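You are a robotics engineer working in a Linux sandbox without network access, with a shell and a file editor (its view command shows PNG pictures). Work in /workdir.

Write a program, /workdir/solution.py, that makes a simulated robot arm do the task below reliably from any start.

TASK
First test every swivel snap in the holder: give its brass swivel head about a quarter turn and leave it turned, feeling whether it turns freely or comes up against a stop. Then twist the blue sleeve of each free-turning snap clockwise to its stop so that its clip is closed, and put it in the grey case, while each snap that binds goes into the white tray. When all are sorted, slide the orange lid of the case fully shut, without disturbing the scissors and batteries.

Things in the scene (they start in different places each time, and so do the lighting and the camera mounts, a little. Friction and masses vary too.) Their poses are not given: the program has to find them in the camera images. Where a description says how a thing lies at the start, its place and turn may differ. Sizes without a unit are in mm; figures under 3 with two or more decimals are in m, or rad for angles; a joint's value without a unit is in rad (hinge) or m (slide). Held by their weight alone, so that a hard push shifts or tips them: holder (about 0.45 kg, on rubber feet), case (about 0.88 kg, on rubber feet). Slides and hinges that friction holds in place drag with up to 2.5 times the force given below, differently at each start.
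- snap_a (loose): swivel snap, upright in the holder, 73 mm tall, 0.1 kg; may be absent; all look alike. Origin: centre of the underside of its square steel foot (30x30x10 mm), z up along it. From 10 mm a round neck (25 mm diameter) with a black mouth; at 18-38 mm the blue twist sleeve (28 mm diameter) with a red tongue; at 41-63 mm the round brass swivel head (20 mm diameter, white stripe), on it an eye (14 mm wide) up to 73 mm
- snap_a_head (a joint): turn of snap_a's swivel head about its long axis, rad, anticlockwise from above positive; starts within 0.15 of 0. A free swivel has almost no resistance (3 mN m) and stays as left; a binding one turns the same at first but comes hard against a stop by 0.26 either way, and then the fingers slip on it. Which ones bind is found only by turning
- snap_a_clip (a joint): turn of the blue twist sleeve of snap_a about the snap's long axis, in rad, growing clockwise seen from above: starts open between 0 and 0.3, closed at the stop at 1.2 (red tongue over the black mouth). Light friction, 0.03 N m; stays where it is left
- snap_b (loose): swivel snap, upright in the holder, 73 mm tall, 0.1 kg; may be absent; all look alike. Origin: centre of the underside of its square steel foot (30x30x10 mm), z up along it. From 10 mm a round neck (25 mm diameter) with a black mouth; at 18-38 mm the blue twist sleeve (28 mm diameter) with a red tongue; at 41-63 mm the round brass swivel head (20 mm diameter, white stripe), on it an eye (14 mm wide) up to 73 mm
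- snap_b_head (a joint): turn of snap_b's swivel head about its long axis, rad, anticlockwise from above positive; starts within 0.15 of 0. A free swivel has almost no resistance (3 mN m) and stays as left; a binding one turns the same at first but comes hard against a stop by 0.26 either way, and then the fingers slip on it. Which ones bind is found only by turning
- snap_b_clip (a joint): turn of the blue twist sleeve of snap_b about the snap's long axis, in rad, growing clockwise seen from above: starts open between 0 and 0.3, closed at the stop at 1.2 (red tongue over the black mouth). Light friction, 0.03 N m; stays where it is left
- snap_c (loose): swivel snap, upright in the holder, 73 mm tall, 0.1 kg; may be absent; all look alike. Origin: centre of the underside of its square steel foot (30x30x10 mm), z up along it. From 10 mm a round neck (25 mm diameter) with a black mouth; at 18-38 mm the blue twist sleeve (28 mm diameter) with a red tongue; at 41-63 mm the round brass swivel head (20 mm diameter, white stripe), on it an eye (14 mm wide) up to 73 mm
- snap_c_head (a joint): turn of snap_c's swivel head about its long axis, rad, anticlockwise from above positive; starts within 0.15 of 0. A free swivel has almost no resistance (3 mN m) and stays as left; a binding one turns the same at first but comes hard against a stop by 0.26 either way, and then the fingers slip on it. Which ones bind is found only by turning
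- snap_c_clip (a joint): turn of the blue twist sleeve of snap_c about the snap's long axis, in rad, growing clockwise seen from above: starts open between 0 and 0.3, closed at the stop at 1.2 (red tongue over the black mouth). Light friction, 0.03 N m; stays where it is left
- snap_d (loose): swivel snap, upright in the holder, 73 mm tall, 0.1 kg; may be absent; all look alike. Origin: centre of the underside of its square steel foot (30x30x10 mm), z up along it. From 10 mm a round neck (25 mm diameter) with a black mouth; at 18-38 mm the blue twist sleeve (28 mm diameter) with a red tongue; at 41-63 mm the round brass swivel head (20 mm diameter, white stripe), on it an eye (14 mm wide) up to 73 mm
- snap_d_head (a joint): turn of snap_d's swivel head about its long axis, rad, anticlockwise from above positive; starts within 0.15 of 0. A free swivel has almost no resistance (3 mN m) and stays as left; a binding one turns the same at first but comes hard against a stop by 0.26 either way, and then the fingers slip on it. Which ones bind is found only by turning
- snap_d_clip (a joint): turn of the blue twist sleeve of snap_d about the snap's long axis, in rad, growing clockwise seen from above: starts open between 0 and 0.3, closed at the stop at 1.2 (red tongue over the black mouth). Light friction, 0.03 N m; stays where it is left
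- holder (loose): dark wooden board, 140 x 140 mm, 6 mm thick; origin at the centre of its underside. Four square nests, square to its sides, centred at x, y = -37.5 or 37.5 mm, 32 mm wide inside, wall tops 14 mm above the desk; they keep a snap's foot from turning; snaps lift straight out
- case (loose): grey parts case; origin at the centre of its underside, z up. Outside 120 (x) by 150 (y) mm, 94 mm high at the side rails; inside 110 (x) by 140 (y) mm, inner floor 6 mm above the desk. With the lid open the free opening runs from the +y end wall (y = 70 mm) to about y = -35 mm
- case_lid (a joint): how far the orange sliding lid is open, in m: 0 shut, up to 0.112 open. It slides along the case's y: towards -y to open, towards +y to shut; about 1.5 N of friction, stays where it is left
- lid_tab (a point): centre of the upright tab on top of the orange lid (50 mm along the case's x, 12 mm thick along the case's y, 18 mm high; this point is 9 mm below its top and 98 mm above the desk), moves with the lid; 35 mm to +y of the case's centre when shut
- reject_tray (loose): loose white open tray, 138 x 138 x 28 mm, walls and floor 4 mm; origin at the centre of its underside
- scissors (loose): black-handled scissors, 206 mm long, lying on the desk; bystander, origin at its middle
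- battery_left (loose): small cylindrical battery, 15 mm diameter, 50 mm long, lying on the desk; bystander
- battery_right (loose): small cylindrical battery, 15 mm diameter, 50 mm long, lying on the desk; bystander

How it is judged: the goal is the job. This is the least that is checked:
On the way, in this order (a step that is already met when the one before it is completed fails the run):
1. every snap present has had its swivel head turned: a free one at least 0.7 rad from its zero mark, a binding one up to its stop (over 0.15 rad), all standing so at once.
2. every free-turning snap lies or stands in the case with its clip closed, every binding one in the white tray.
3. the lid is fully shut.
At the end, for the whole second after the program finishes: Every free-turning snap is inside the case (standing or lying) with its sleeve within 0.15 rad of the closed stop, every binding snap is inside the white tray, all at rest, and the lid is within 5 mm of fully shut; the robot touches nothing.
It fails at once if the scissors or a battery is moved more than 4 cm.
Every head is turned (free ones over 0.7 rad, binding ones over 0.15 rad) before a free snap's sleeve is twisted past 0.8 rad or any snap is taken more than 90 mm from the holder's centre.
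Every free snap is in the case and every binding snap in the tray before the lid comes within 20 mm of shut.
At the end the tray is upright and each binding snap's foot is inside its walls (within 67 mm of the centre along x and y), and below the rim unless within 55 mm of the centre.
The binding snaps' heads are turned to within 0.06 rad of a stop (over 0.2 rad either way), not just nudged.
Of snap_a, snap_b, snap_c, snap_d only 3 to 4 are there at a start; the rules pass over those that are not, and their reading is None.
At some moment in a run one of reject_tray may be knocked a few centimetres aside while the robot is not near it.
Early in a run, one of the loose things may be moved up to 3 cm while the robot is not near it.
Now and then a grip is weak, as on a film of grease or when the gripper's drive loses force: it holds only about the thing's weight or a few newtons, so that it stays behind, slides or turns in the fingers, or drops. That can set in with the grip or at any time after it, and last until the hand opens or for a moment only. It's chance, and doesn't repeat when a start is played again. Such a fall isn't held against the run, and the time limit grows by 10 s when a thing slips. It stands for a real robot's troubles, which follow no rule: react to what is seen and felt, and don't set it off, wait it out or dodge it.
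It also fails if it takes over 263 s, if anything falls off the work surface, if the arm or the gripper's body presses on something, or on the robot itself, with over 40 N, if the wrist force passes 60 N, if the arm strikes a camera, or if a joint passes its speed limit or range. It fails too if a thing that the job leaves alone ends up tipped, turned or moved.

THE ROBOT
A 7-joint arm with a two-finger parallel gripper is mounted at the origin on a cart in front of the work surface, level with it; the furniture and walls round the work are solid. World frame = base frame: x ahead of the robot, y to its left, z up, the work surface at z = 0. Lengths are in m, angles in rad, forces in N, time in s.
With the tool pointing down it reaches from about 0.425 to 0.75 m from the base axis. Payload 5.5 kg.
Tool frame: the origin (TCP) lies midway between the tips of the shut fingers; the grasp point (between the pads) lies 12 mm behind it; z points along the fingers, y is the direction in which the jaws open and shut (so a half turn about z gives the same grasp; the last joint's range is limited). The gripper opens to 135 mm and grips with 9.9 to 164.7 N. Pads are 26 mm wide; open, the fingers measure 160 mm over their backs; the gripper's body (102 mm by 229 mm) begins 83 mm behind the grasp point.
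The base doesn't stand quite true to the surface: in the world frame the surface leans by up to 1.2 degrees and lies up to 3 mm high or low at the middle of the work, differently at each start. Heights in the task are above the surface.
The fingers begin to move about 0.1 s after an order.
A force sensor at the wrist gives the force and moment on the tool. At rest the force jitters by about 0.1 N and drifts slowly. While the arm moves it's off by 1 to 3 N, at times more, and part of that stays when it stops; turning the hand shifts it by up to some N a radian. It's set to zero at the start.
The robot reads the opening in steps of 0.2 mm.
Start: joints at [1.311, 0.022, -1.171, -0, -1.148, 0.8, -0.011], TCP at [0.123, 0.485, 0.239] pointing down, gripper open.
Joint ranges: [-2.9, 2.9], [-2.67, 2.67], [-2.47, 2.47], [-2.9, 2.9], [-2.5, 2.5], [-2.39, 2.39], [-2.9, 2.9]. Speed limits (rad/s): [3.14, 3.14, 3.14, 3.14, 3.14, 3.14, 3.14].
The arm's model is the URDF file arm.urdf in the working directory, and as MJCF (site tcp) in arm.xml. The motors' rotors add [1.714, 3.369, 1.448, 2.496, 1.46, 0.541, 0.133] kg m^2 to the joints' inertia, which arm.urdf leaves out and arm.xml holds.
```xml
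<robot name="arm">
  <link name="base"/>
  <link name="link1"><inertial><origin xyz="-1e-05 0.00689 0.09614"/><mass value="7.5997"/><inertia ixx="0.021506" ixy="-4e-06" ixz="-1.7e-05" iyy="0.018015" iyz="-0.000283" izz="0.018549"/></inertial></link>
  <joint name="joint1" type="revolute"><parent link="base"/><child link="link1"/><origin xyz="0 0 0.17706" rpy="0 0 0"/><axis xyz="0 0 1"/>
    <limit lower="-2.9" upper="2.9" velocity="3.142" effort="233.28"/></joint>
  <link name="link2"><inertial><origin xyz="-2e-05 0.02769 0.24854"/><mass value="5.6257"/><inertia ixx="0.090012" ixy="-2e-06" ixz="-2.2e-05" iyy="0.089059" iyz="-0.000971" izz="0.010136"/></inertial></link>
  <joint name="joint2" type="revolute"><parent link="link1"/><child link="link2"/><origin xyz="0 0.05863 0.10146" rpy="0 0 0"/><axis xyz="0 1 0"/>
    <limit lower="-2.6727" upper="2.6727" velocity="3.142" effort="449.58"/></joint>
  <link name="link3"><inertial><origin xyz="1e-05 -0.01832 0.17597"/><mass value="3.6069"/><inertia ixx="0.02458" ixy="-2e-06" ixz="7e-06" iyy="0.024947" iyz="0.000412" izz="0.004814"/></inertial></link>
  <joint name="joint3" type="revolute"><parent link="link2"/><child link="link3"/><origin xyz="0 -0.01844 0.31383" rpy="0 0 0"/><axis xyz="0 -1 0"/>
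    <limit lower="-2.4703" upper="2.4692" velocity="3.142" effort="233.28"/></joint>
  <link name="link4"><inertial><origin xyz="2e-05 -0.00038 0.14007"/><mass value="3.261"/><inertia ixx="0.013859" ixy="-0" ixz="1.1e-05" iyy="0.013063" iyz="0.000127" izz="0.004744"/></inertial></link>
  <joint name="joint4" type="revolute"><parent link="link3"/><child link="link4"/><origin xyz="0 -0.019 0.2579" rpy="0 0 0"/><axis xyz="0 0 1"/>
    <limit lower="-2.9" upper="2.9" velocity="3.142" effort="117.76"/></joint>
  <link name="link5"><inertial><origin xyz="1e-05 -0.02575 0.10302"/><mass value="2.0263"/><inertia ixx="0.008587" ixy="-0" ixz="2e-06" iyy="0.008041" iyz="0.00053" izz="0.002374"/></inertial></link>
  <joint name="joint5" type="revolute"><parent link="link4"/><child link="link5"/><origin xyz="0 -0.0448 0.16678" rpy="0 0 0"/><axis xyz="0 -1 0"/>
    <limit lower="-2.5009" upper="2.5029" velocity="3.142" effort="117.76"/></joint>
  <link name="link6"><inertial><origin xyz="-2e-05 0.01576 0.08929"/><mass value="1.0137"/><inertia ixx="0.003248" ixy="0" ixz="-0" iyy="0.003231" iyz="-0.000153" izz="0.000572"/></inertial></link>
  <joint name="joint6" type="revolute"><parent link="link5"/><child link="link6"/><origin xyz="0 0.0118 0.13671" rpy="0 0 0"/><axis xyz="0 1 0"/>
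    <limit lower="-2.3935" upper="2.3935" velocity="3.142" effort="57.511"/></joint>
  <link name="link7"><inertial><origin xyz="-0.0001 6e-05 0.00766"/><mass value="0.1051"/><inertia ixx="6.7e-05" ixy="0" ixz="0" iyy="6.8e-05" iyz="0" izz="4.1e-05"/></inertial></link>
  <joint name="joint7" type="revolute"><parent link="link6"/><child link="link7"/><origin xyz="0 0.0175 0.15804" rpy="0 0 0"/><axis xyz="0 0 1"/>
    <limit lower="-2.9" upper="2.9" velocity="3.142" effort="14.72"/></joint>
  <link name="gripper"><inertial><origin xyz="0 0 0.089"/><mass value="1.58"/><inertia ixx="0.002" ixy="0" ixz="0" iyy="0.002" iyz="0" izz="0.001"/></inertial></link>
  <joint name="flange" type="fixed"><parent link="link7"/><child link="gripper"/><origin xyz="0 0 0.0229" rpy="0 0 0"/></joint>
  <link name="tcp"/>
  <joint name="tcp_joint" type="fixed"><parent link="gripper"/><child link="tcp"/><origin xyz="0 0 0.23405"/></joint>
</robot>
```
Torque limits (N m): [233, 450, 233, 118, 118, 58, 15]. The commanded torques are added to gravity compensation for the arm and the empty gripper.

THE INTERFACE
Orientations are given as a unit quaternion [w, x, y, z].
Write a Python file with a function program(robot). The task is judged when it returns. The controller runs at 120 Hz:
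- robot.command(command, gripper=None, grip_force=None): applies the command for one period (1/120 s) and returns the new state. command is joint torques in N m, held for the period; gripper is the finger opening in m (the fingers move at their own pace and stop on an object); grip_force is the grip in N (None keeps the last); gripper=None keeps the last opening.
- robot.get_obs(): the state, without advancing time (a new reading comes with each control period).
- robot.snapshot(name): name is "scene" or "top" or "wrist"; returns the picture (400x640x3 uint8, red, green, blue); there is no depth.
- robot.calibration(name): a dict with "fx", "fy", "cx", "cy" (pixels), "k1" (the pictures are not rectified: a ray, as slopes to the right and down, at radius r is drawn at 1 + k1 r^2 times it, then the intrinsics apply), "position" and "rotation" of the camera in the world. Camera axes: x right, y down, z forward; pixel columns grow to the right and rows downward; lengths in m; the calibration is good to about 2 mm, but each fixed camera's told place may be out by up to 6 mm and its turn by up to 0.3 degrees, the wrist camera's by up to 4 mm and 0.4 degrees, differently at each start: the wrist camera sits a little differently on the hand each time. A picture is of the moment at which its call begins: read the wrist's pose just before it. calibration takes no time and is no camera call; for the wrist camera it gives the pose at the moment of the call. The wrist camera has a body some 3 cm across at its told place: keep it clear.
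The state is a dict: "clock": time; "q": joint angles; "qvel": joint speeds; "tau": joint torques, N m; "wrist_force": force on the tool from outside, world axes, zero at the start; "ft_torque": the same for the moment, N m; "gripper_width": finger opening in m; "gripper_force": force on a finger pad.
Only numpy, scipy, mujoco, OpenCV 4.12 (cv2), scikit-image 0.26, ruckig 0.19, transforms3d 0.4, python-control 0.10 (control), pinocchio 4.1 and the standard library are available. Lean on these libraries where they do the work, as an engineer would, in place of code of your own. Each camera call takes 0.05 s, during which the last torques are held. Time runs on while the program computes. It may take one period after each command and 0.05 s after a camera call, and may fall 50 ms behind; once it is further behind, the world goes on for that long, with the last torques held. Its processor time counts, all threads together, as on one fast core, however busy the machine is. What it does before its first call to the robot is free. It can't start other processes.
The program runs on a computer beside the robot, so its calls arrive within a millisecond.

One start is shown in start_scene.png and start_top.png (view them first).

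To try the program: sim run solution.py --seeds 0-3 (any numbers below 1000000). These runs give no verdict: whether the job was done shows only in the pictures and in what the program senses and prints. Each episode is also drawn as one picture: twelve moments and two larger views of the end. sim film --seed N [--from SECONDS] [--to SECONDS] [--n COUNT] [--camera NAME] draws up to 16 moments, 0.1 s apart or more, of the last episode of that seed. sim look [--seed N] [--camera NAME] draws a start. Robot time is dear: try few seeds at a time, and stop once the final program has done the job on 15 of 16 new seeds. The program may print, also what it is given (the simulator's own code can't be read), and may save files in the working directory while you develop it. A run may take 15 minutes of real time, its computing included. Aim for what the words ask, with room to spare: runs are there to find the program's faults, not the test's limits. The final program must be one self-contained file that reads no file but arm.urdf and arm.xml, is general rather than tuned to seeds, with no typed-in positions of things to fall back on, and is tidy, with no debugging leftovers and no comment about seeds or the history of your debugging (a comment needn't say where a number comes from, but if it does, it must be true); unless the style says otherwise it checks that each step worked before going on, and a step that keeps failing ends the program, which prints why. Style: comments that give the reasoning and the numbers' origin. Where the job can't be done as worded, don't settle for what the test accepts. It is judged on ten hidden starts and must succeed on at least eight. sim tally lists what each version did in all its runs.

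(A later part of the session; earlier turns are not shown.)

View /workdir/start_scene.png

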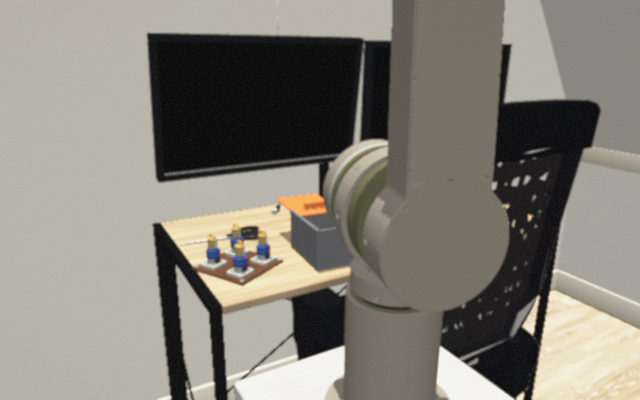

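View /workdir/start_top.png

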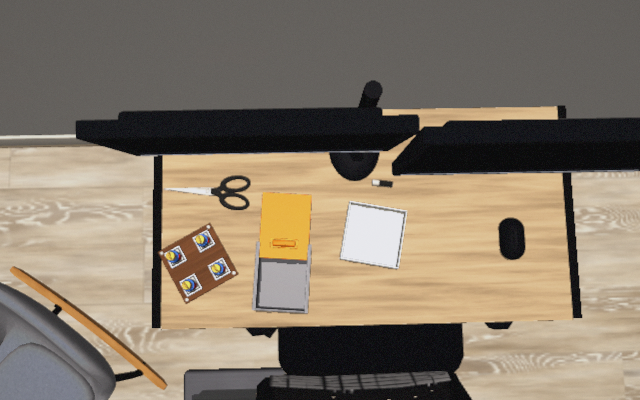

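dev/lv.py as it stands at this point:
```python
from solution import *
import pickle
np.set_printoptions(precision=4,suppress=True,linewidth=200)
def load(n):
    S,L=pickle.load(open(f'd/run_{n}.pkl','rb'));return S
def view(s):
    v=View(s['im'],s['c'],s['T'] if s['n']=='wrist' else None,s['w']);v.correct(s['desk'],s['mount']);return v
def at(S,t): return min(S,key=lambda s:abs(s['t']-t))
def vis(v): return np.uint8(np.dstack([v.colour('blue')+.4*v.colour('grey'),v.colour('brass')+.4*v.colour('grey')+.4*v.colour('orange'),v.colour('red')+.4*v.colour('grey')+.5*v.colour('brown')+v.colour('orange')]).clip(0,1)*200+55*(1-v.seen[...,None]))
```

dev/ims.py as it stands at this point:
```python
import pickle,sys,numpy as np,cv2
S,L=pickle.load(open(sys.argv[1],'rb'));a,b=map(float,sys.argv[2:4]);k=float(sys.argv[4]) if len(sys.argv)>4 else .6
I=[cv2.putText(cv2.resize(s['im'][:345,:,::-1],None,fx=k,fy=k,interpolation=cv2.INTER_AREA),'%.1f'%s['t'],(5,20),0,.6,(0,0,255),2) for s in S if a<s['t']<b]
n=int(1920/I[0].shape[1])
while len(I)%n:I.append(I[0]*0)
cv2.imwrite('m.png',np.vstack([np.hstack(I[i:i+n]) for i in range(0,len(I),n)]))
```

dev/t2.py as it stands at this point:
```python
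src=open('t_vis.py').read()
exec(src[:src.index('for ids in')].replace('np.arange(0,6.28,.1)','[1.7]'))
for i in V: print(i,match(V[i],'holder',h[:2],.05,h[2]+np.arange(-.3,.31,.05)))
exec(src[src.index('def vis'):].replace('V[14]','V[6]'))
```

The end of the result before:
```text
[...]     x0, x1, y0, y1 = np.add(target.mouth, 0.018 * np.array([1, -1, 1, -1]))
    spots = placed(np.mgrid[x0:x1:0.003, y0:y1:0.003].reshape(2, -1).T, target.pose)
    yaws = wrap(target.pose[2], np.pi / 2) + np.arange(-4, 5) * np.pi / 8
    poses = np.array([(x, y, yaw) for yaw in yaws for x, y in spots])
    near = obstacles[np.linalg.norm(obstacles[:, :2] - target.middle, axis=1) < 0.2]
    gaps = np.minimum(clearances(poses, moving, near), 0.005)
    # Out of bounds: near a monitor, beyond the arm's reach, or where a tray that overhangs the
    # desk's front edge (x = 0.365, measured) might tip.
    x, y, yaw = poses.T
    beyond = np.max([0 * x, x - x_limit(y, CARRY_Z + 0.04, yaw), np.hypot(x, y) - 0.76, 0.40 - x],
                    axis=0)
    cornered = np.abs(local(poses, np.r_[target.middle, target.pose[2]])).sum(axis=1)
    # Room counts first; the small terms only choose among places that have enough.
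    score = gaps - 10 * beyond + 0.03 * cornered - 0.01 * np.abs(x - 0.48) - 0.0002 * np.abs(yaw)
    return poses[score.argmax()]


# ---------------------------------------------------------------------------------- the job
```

```bash
cd /workdir; cp dev/lv.py dev/ims.py .; cat > t1.py <<'E'
from lv import *
S=load('977520')
s0=S[6]
vs=[]
for s in S[1:5]:
    s=dict(s,desk=s0['desk'],mount=s0['mount']);vs.append(view(s))
for h in (S[5]['holder'],):
  print(h,[round(s['t'],1) for s in S[:10]])
  for nest,xy in enumerate(placed(NESTS,h)):
    for mark,off in (('stripe',0),('tongue',TONGUE_START)):
        print(nest,mark,[None if (b:=mark_bearing(v,xy,mark)) is None else round(wrap(b-off-h[2]),2) for v in vs])
S=load('627026')
for s in S:
    if s['t']>108:
        v=view(s);p=fit_box([v],box((-.06,.06),(-.075,.075),(0,.094)),s['case']);print(s['t'],p,lid_opening(v,s['case']))
E
python t1.py; python ims.py d/run_627026.pkl 105 125 1; cp m.png m1.png; python ims.py d/run_977520.pkl 1 24 1; ls -la d
```

View /workdir/m1.png

View /workdir/m.png

View /workdir/pics/film_51_2007.png

View /workdir/pics/film_47_2003.png

```text
[0.5062 0.0018 0.0778] [0.1, 3.0, 4.3, 5.7, 7.0, 7.8, 12.6, 14.4, 21.4, 23.4]
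0 stripe [np.float64(-2.96), np.float64(-3.02), None, np.float64(-3.01)]
0 tongue [np.float64(-3.04), np.float64(-3.12), None, np.float64(-3.01)]
1 stripe [None, np.float64(2.35), None, None]
1 tongue [None, None, None, None]
2 stripe [None, np.float64(3.09), None, None]
2 tongue [None, None, None, None]
3 stripe [None, np.float64(3.13), np.float64(3.04), np.float64(3.11)]
3 tongue [None, np.float64(2.81), None, None]
108.6333 None 0.10531881380081179
109.5583 [ 0.435  -0.2385  1.5819] 0.10565766286849976
110.4583 [ 0.4361 -0.2385  1.5795] 0.10474971985816957
111.3833 [ 0.4354 -0.238   1.5915] 0.10437263226509096
112.2583 [ 0.4293 -0.2379  1.5844] 0.10361460518836976
113.1833 [ 0.4347 -0.2385  1.5807] 0.10385725092887879
114.0833 [ 0.4352 -0.2381  1.5864] 0.10920195758342743
121.925 [ 0.4339 -0.2382  1.5841] -3.251886367797163e-05
total 131552
drwxr-xr-x 2 agent agent     4096 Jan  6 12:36 .
drwxr-xr-x 7 agent agent     4096 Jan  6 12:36 ..
-rw-r--r-- 1 agent agent 67108864 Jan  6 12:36 run_167350.pkl
-rw-r--r-- 1 agent agent 37122980 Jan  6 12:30 run_627026.pkl
-rw-r--r-- 1 agent agent 30464140 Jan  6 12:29 run_977520.pkl
```

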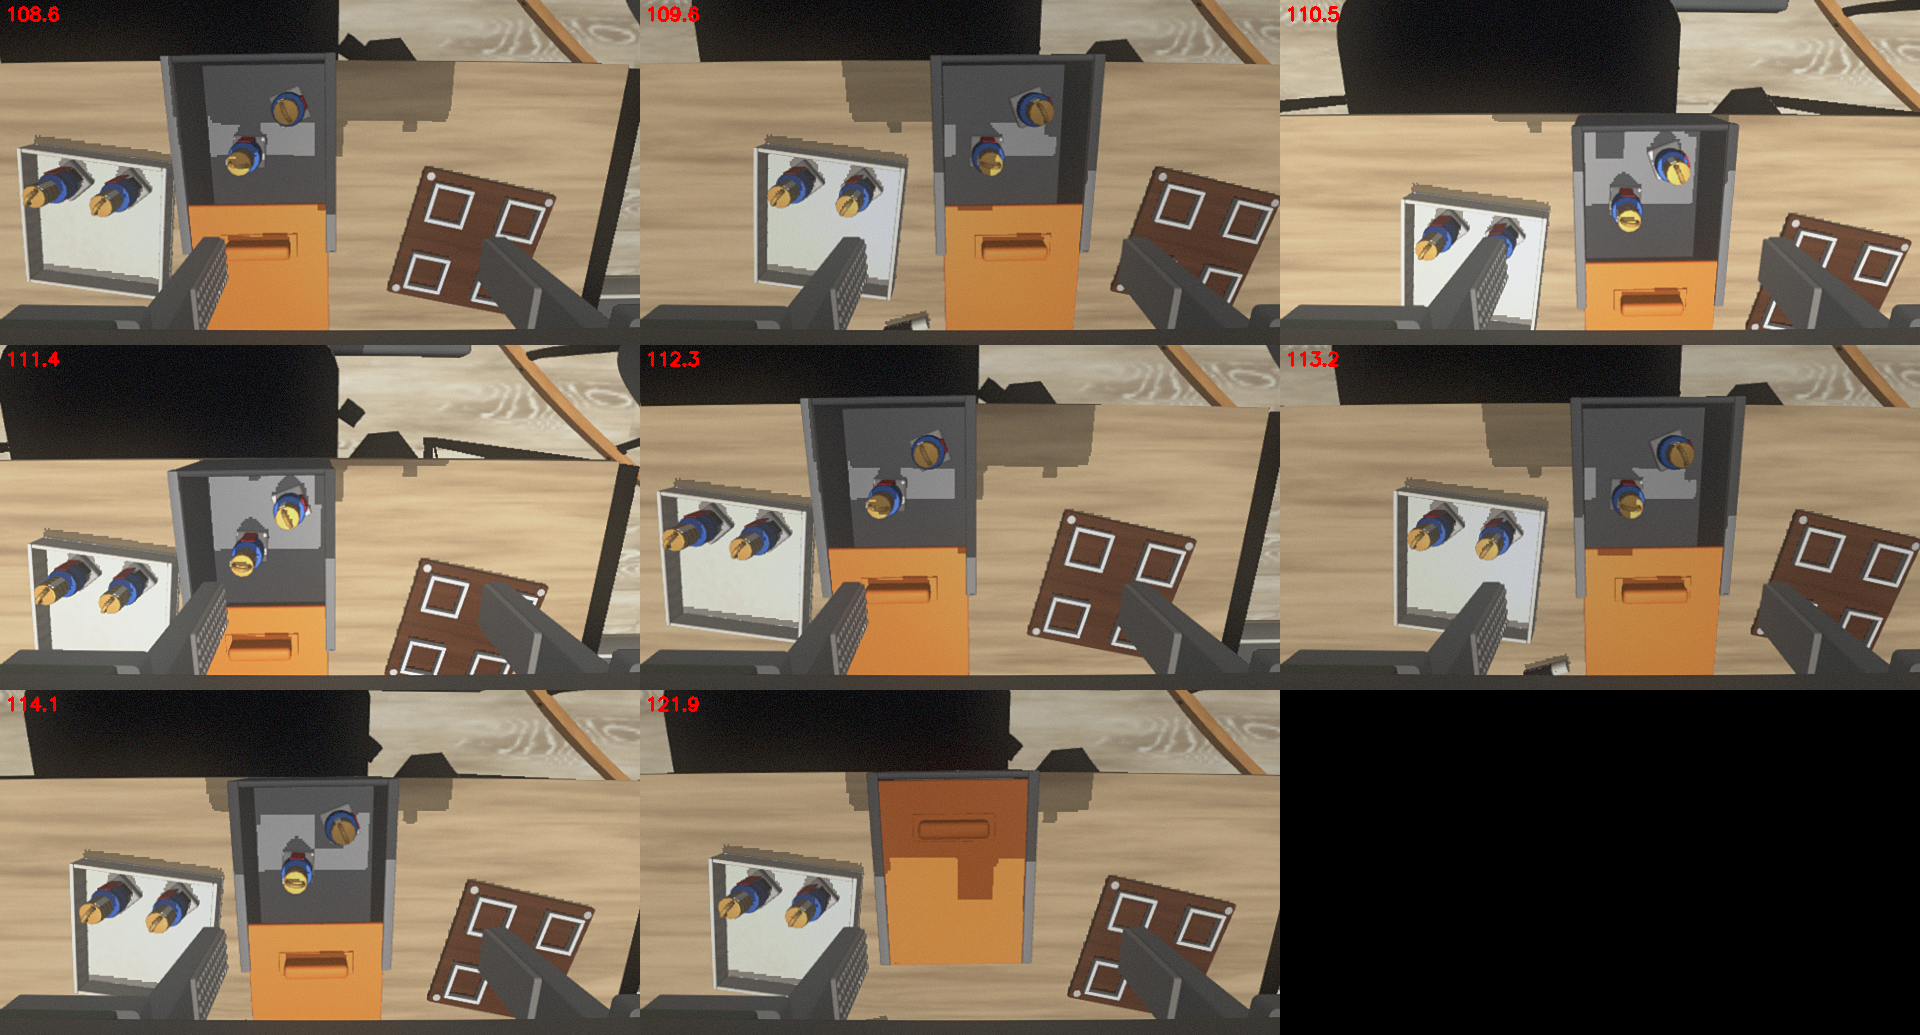

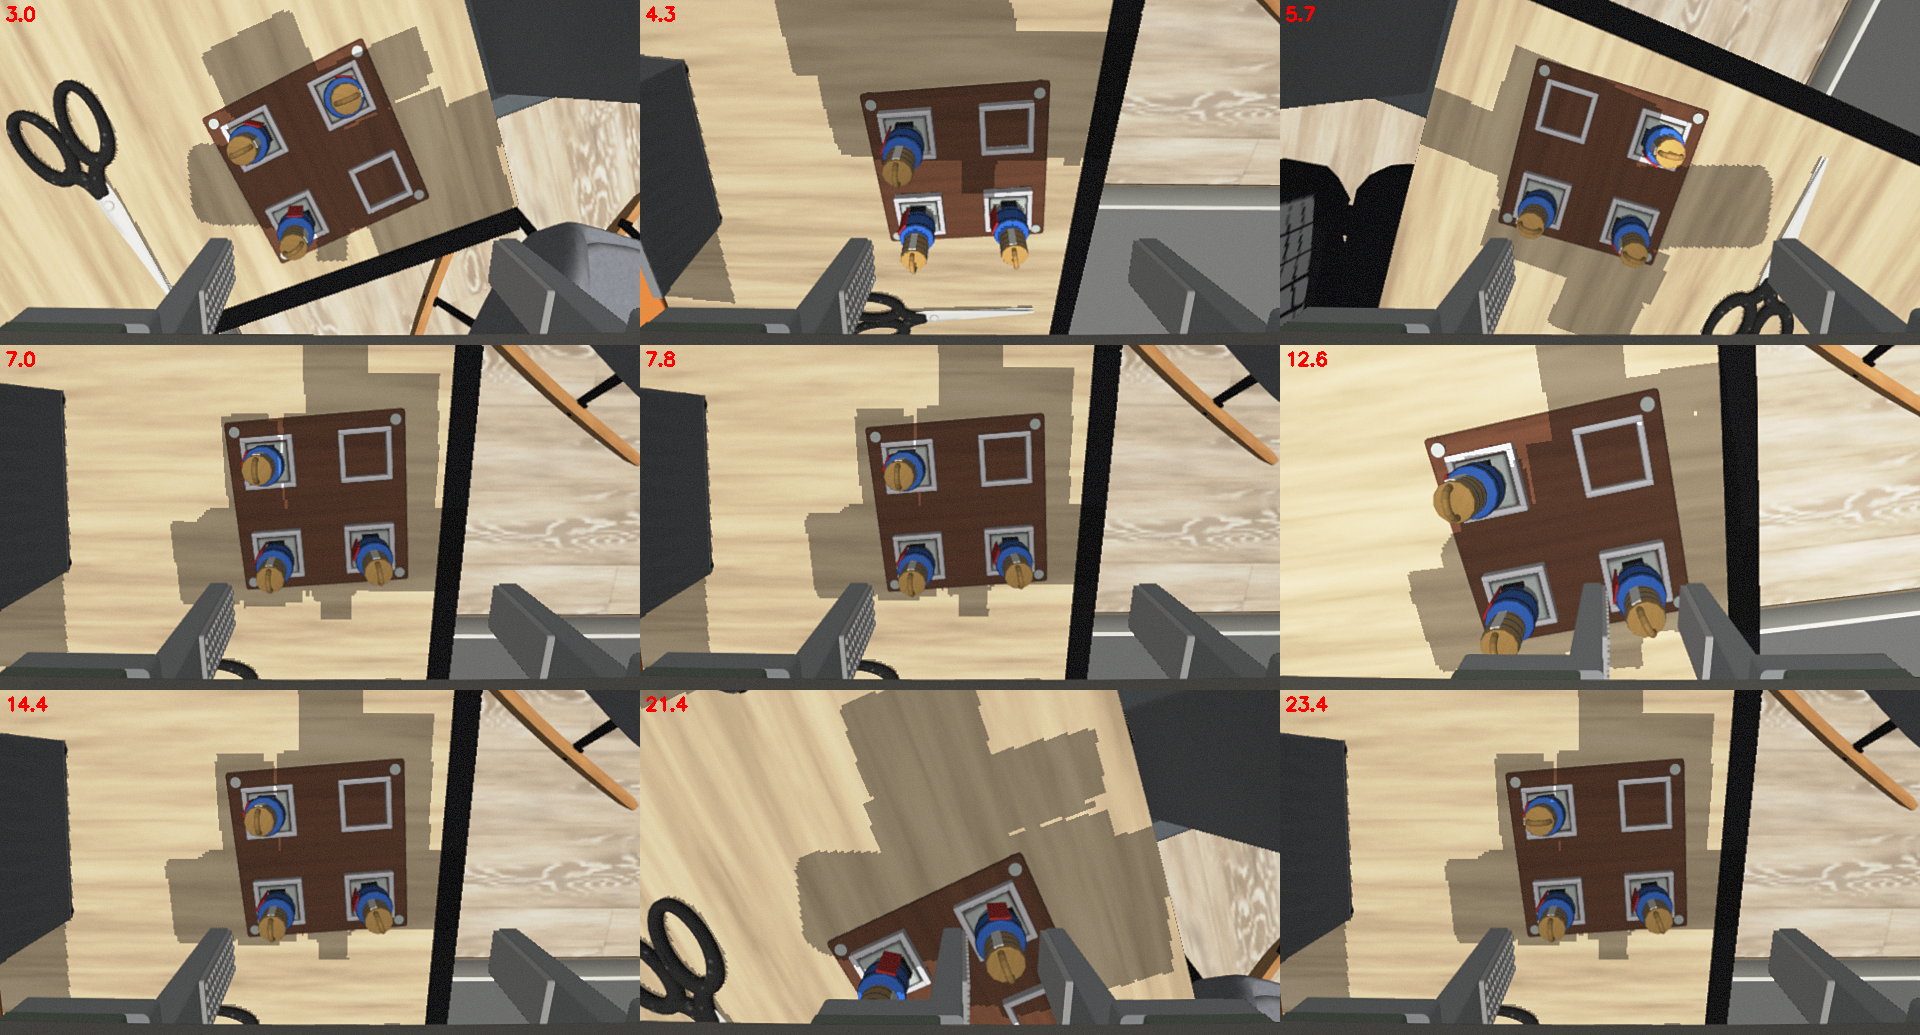

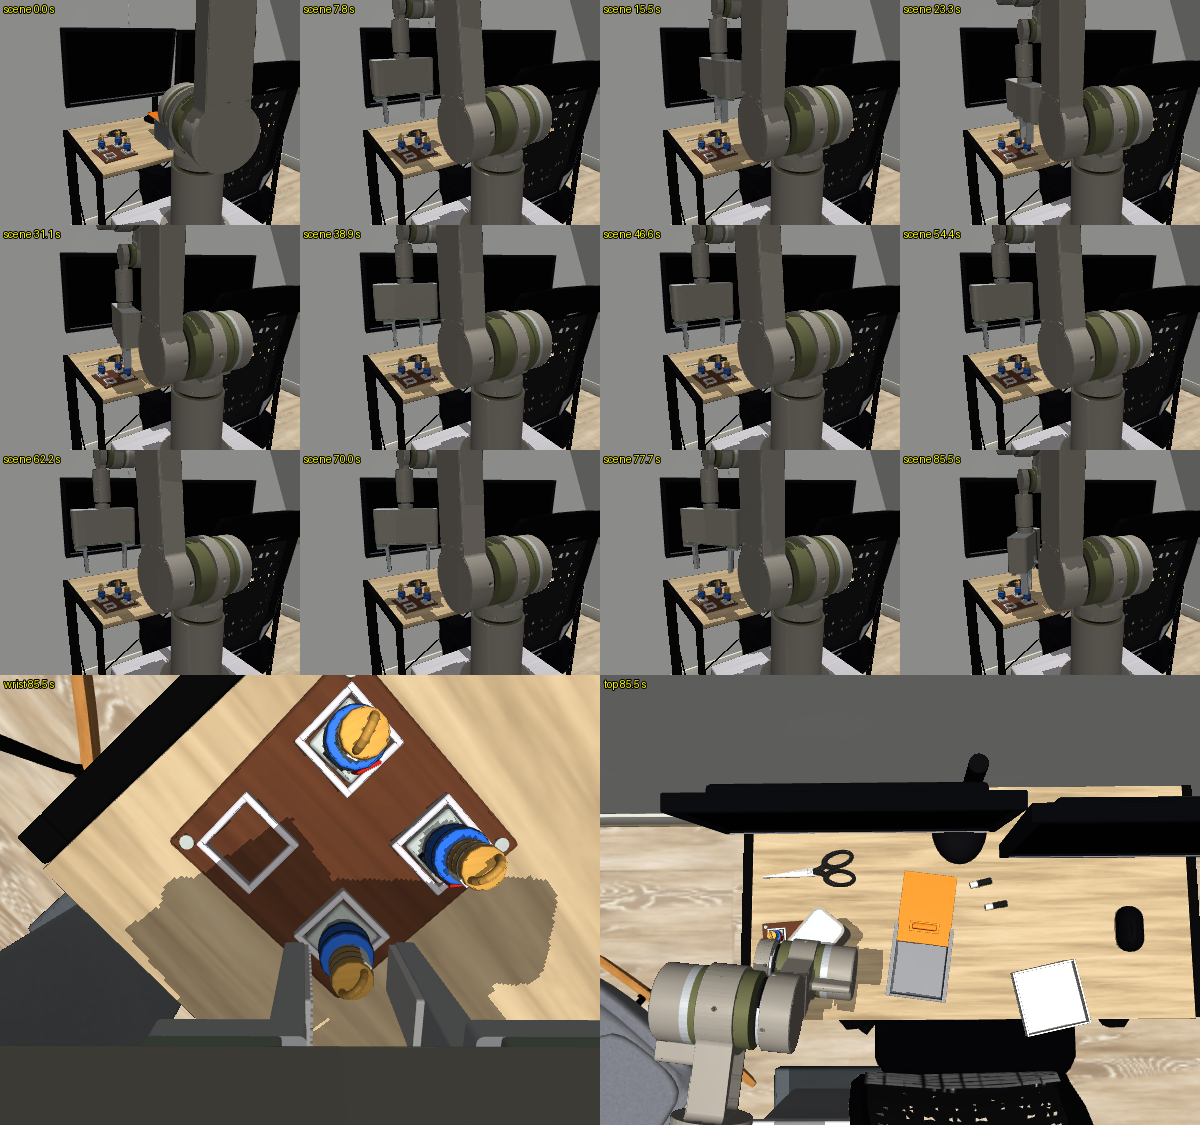

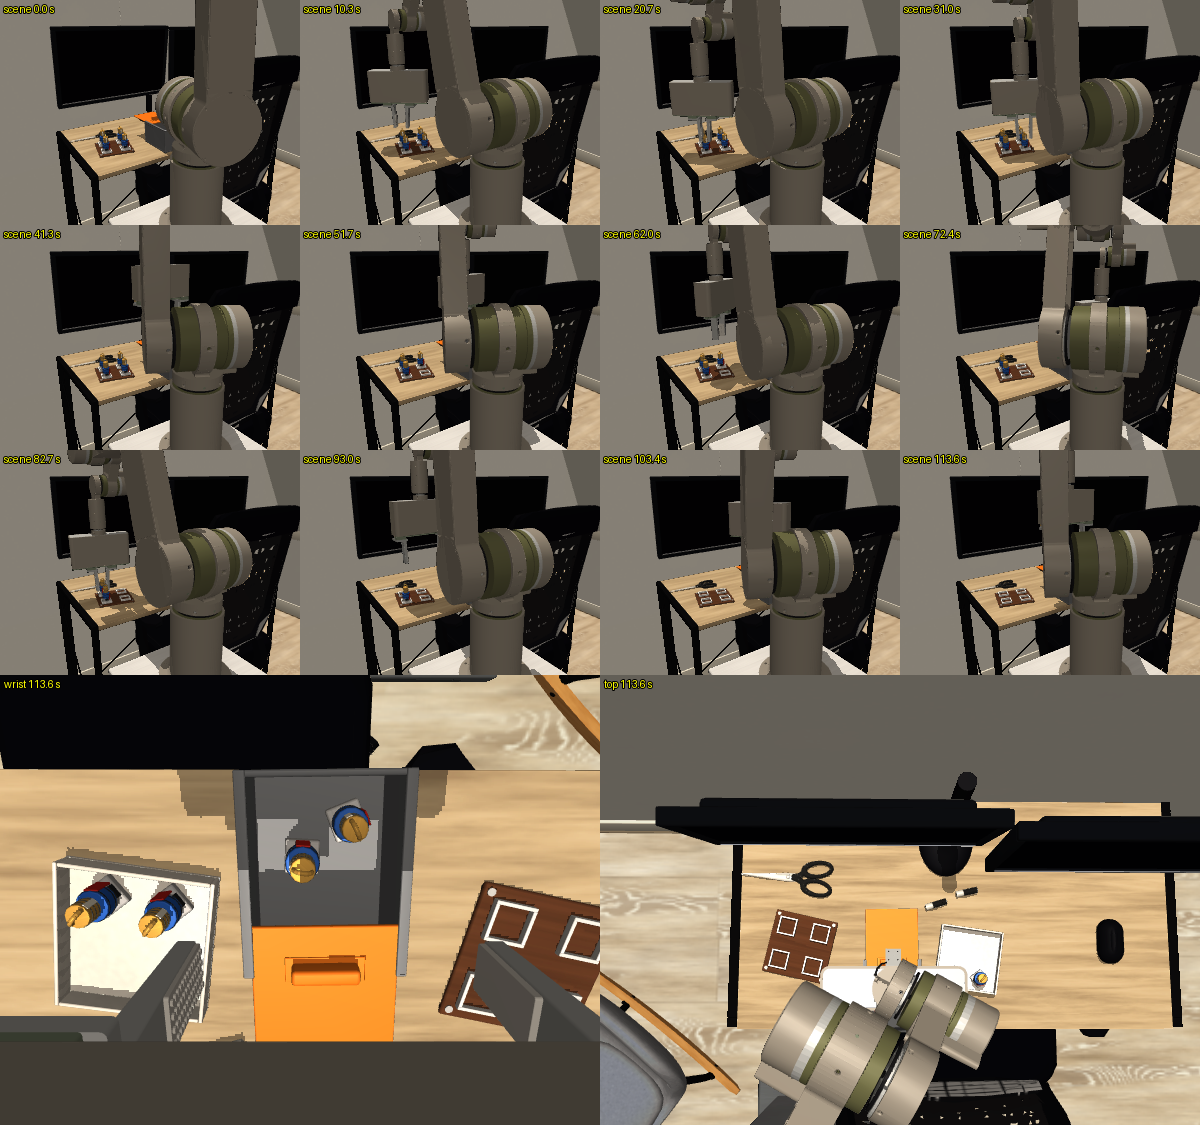

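```bash
cd /workdir; rm d/run_167350.pkl; cat solution.py dev/hook.py > dev.py; cat >> dev.py <<'E'
_dl=Job.deliver
def _d(self,*a,**k):
    _dl(self,*a,**k); raise Failure('dev stop')
Job.deliver=_d
E
sim run dev.py --seeds 2000; python ims.py d/run_167350.pkl 60 80 1
```

View /workdir/m.png

```bash
cd /workdir; cp dev/d/run_*.pkl d/; cat > t2.py <<'E'
from lv import *
import glob
for f in sorted(glob.glob('d/run*pkl')):
    S=load(f[-10:-4]);w=[s for s in S if s['n']=='wrist']
    k=next(i for i,s in enumerate(w) if np.any(s['mount']!=0))
    vs=[view(dict(s,desk=w[k]['desk'],mount=w[k]['mount'])) for s in w[k-4:k]];h=w[k]['holder']
    out=[]
    for xy in placed(NESTS,h):
        b=h[2]+np.arange(4)[:,None]*np.pi/2+TONGUE_START+np.linspace(-.4,.4,17)
        P=np.zeros((4,17,6,3));P[...,:2]=(xy+0.0153*np.moveaxis(heading(b),0,-1))[:,:,None];P[...,2]=BOARD_TOP+np.linspace(.018,.028,6)
        out.append(sum(np.nan_to_num(v.sample(v.colour('red'),v.project(P))).mean(axis=(1,2)) for v in vs).round(2))
    print(f,*out)
E
python t2.py
```

```text
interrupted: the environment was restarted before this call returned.
```

```text
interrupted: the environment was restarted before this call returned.
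```

```text
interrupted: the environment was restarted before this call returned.
```

Call bash:
```json
{"restart": true}
```

```bash
cd /workdir; md5sum solution.py dev/solution_v10.py
if md5sum dev/solution_v10.py | grep -q '^fbf3406a' && md5sum solution.py | grep -q '^e07566a6'; then
  cp solution.py dev/solution_v13.py && cp dev/solution_v10.py solution.py && echo restored
fi
for f in dev.py lv.py ims.py t1.py t2.py m.png m1.png; do [ -e $f ] && mv $f dev/; done; [ -d d ] && mv d dev/d_last
md5sum solution.py; python -c "import ast;ast.parse(open('solution.py').read());print('parses')"
echo "leftovers:"; grep -nEi 'seed|debug|pickle|imwrite|todo|open\(' solution.py
echo "differences:"; diff solution.py dev/solution_v13.py | grep -E '^[0-9]'; grep -nE 'def (twist|close_clip|deliver)|TURN_GRIP, ' solution.py
ls; timeout 40 sim tally | tail -8
```

```text
e07566a6dd637ad1cbc6032b683d31ee  solution.py
fbf3406a39b39d3022d47a11d9e28001  dev/solution_v10.py
restored
fbf3406a39b39d3022d47a11d9e28001  solution.py
parses
leftovers:
differences:
880c880
1101c1101
1103,1104c1103,1122
1109c1127
1115c1133
1147,1148c1165,1166
1150c1168
1169c1187
1174c1192,1195
1176c1197,1198
882:    TURN_GRIP, CARRY_GRIP = 10.0, 20.0
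1101:    def twist(self, grasp, legs, stop_torque):
1164:    def close_clip(self, snap):
1187:    def deliver(self, snap, target, count, by_head):
arm.urdf
arm.xml
dev
pics
solution.py
start_scene.png
start_top.png
version 8, dv1.py: 4 runs, on seeds 9,14,22,25; peak wrist force 26 N, highest fall 108 mm, largest shift of a thing to be left alone 1 mm
version 9, dv2.py: 2 runs, on seeds 14,23; peak wrist force 11 N, highest fall 1 mm, largest shift of a thing to be left alone 0 mm
version 10, solution.py as it stands: 16 runs, on seeds 1000-1015; peak wrist force 11 N, highest fall 0 mm, largest shift of a thing to be left alone 23 mm
version 11, dev.py: 1 runs, on seeds 1010; peak wrist force 10 N, highest fall 0 mm, largest shift of a thing to be left alone 0 mm
version 12, dev.py: 3 runs, on seeds 20,23,1010; peak wrist force 12 N, highest fall 0 mm, largest shift of a thing to be left alone 0 mm
version 13, solution.py: 8 runs, on seeds 2000-2007; peak wrist force 24 N, highest fall 0 mm, largest shift of a thing to be left alone 10 mm
version 14, dev.py: 3 runs, on seeds 2000,2003,2007; peak wrist force 24 N, highest fall 24 mm, largest shift of a thing to be left alone 10 mm
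version 15, dev.py: 1 runs, on seeds 2000; peak wrist force 3 N, highest fall 0 mm, largest shift of a thing to be left alone 10 mm
```

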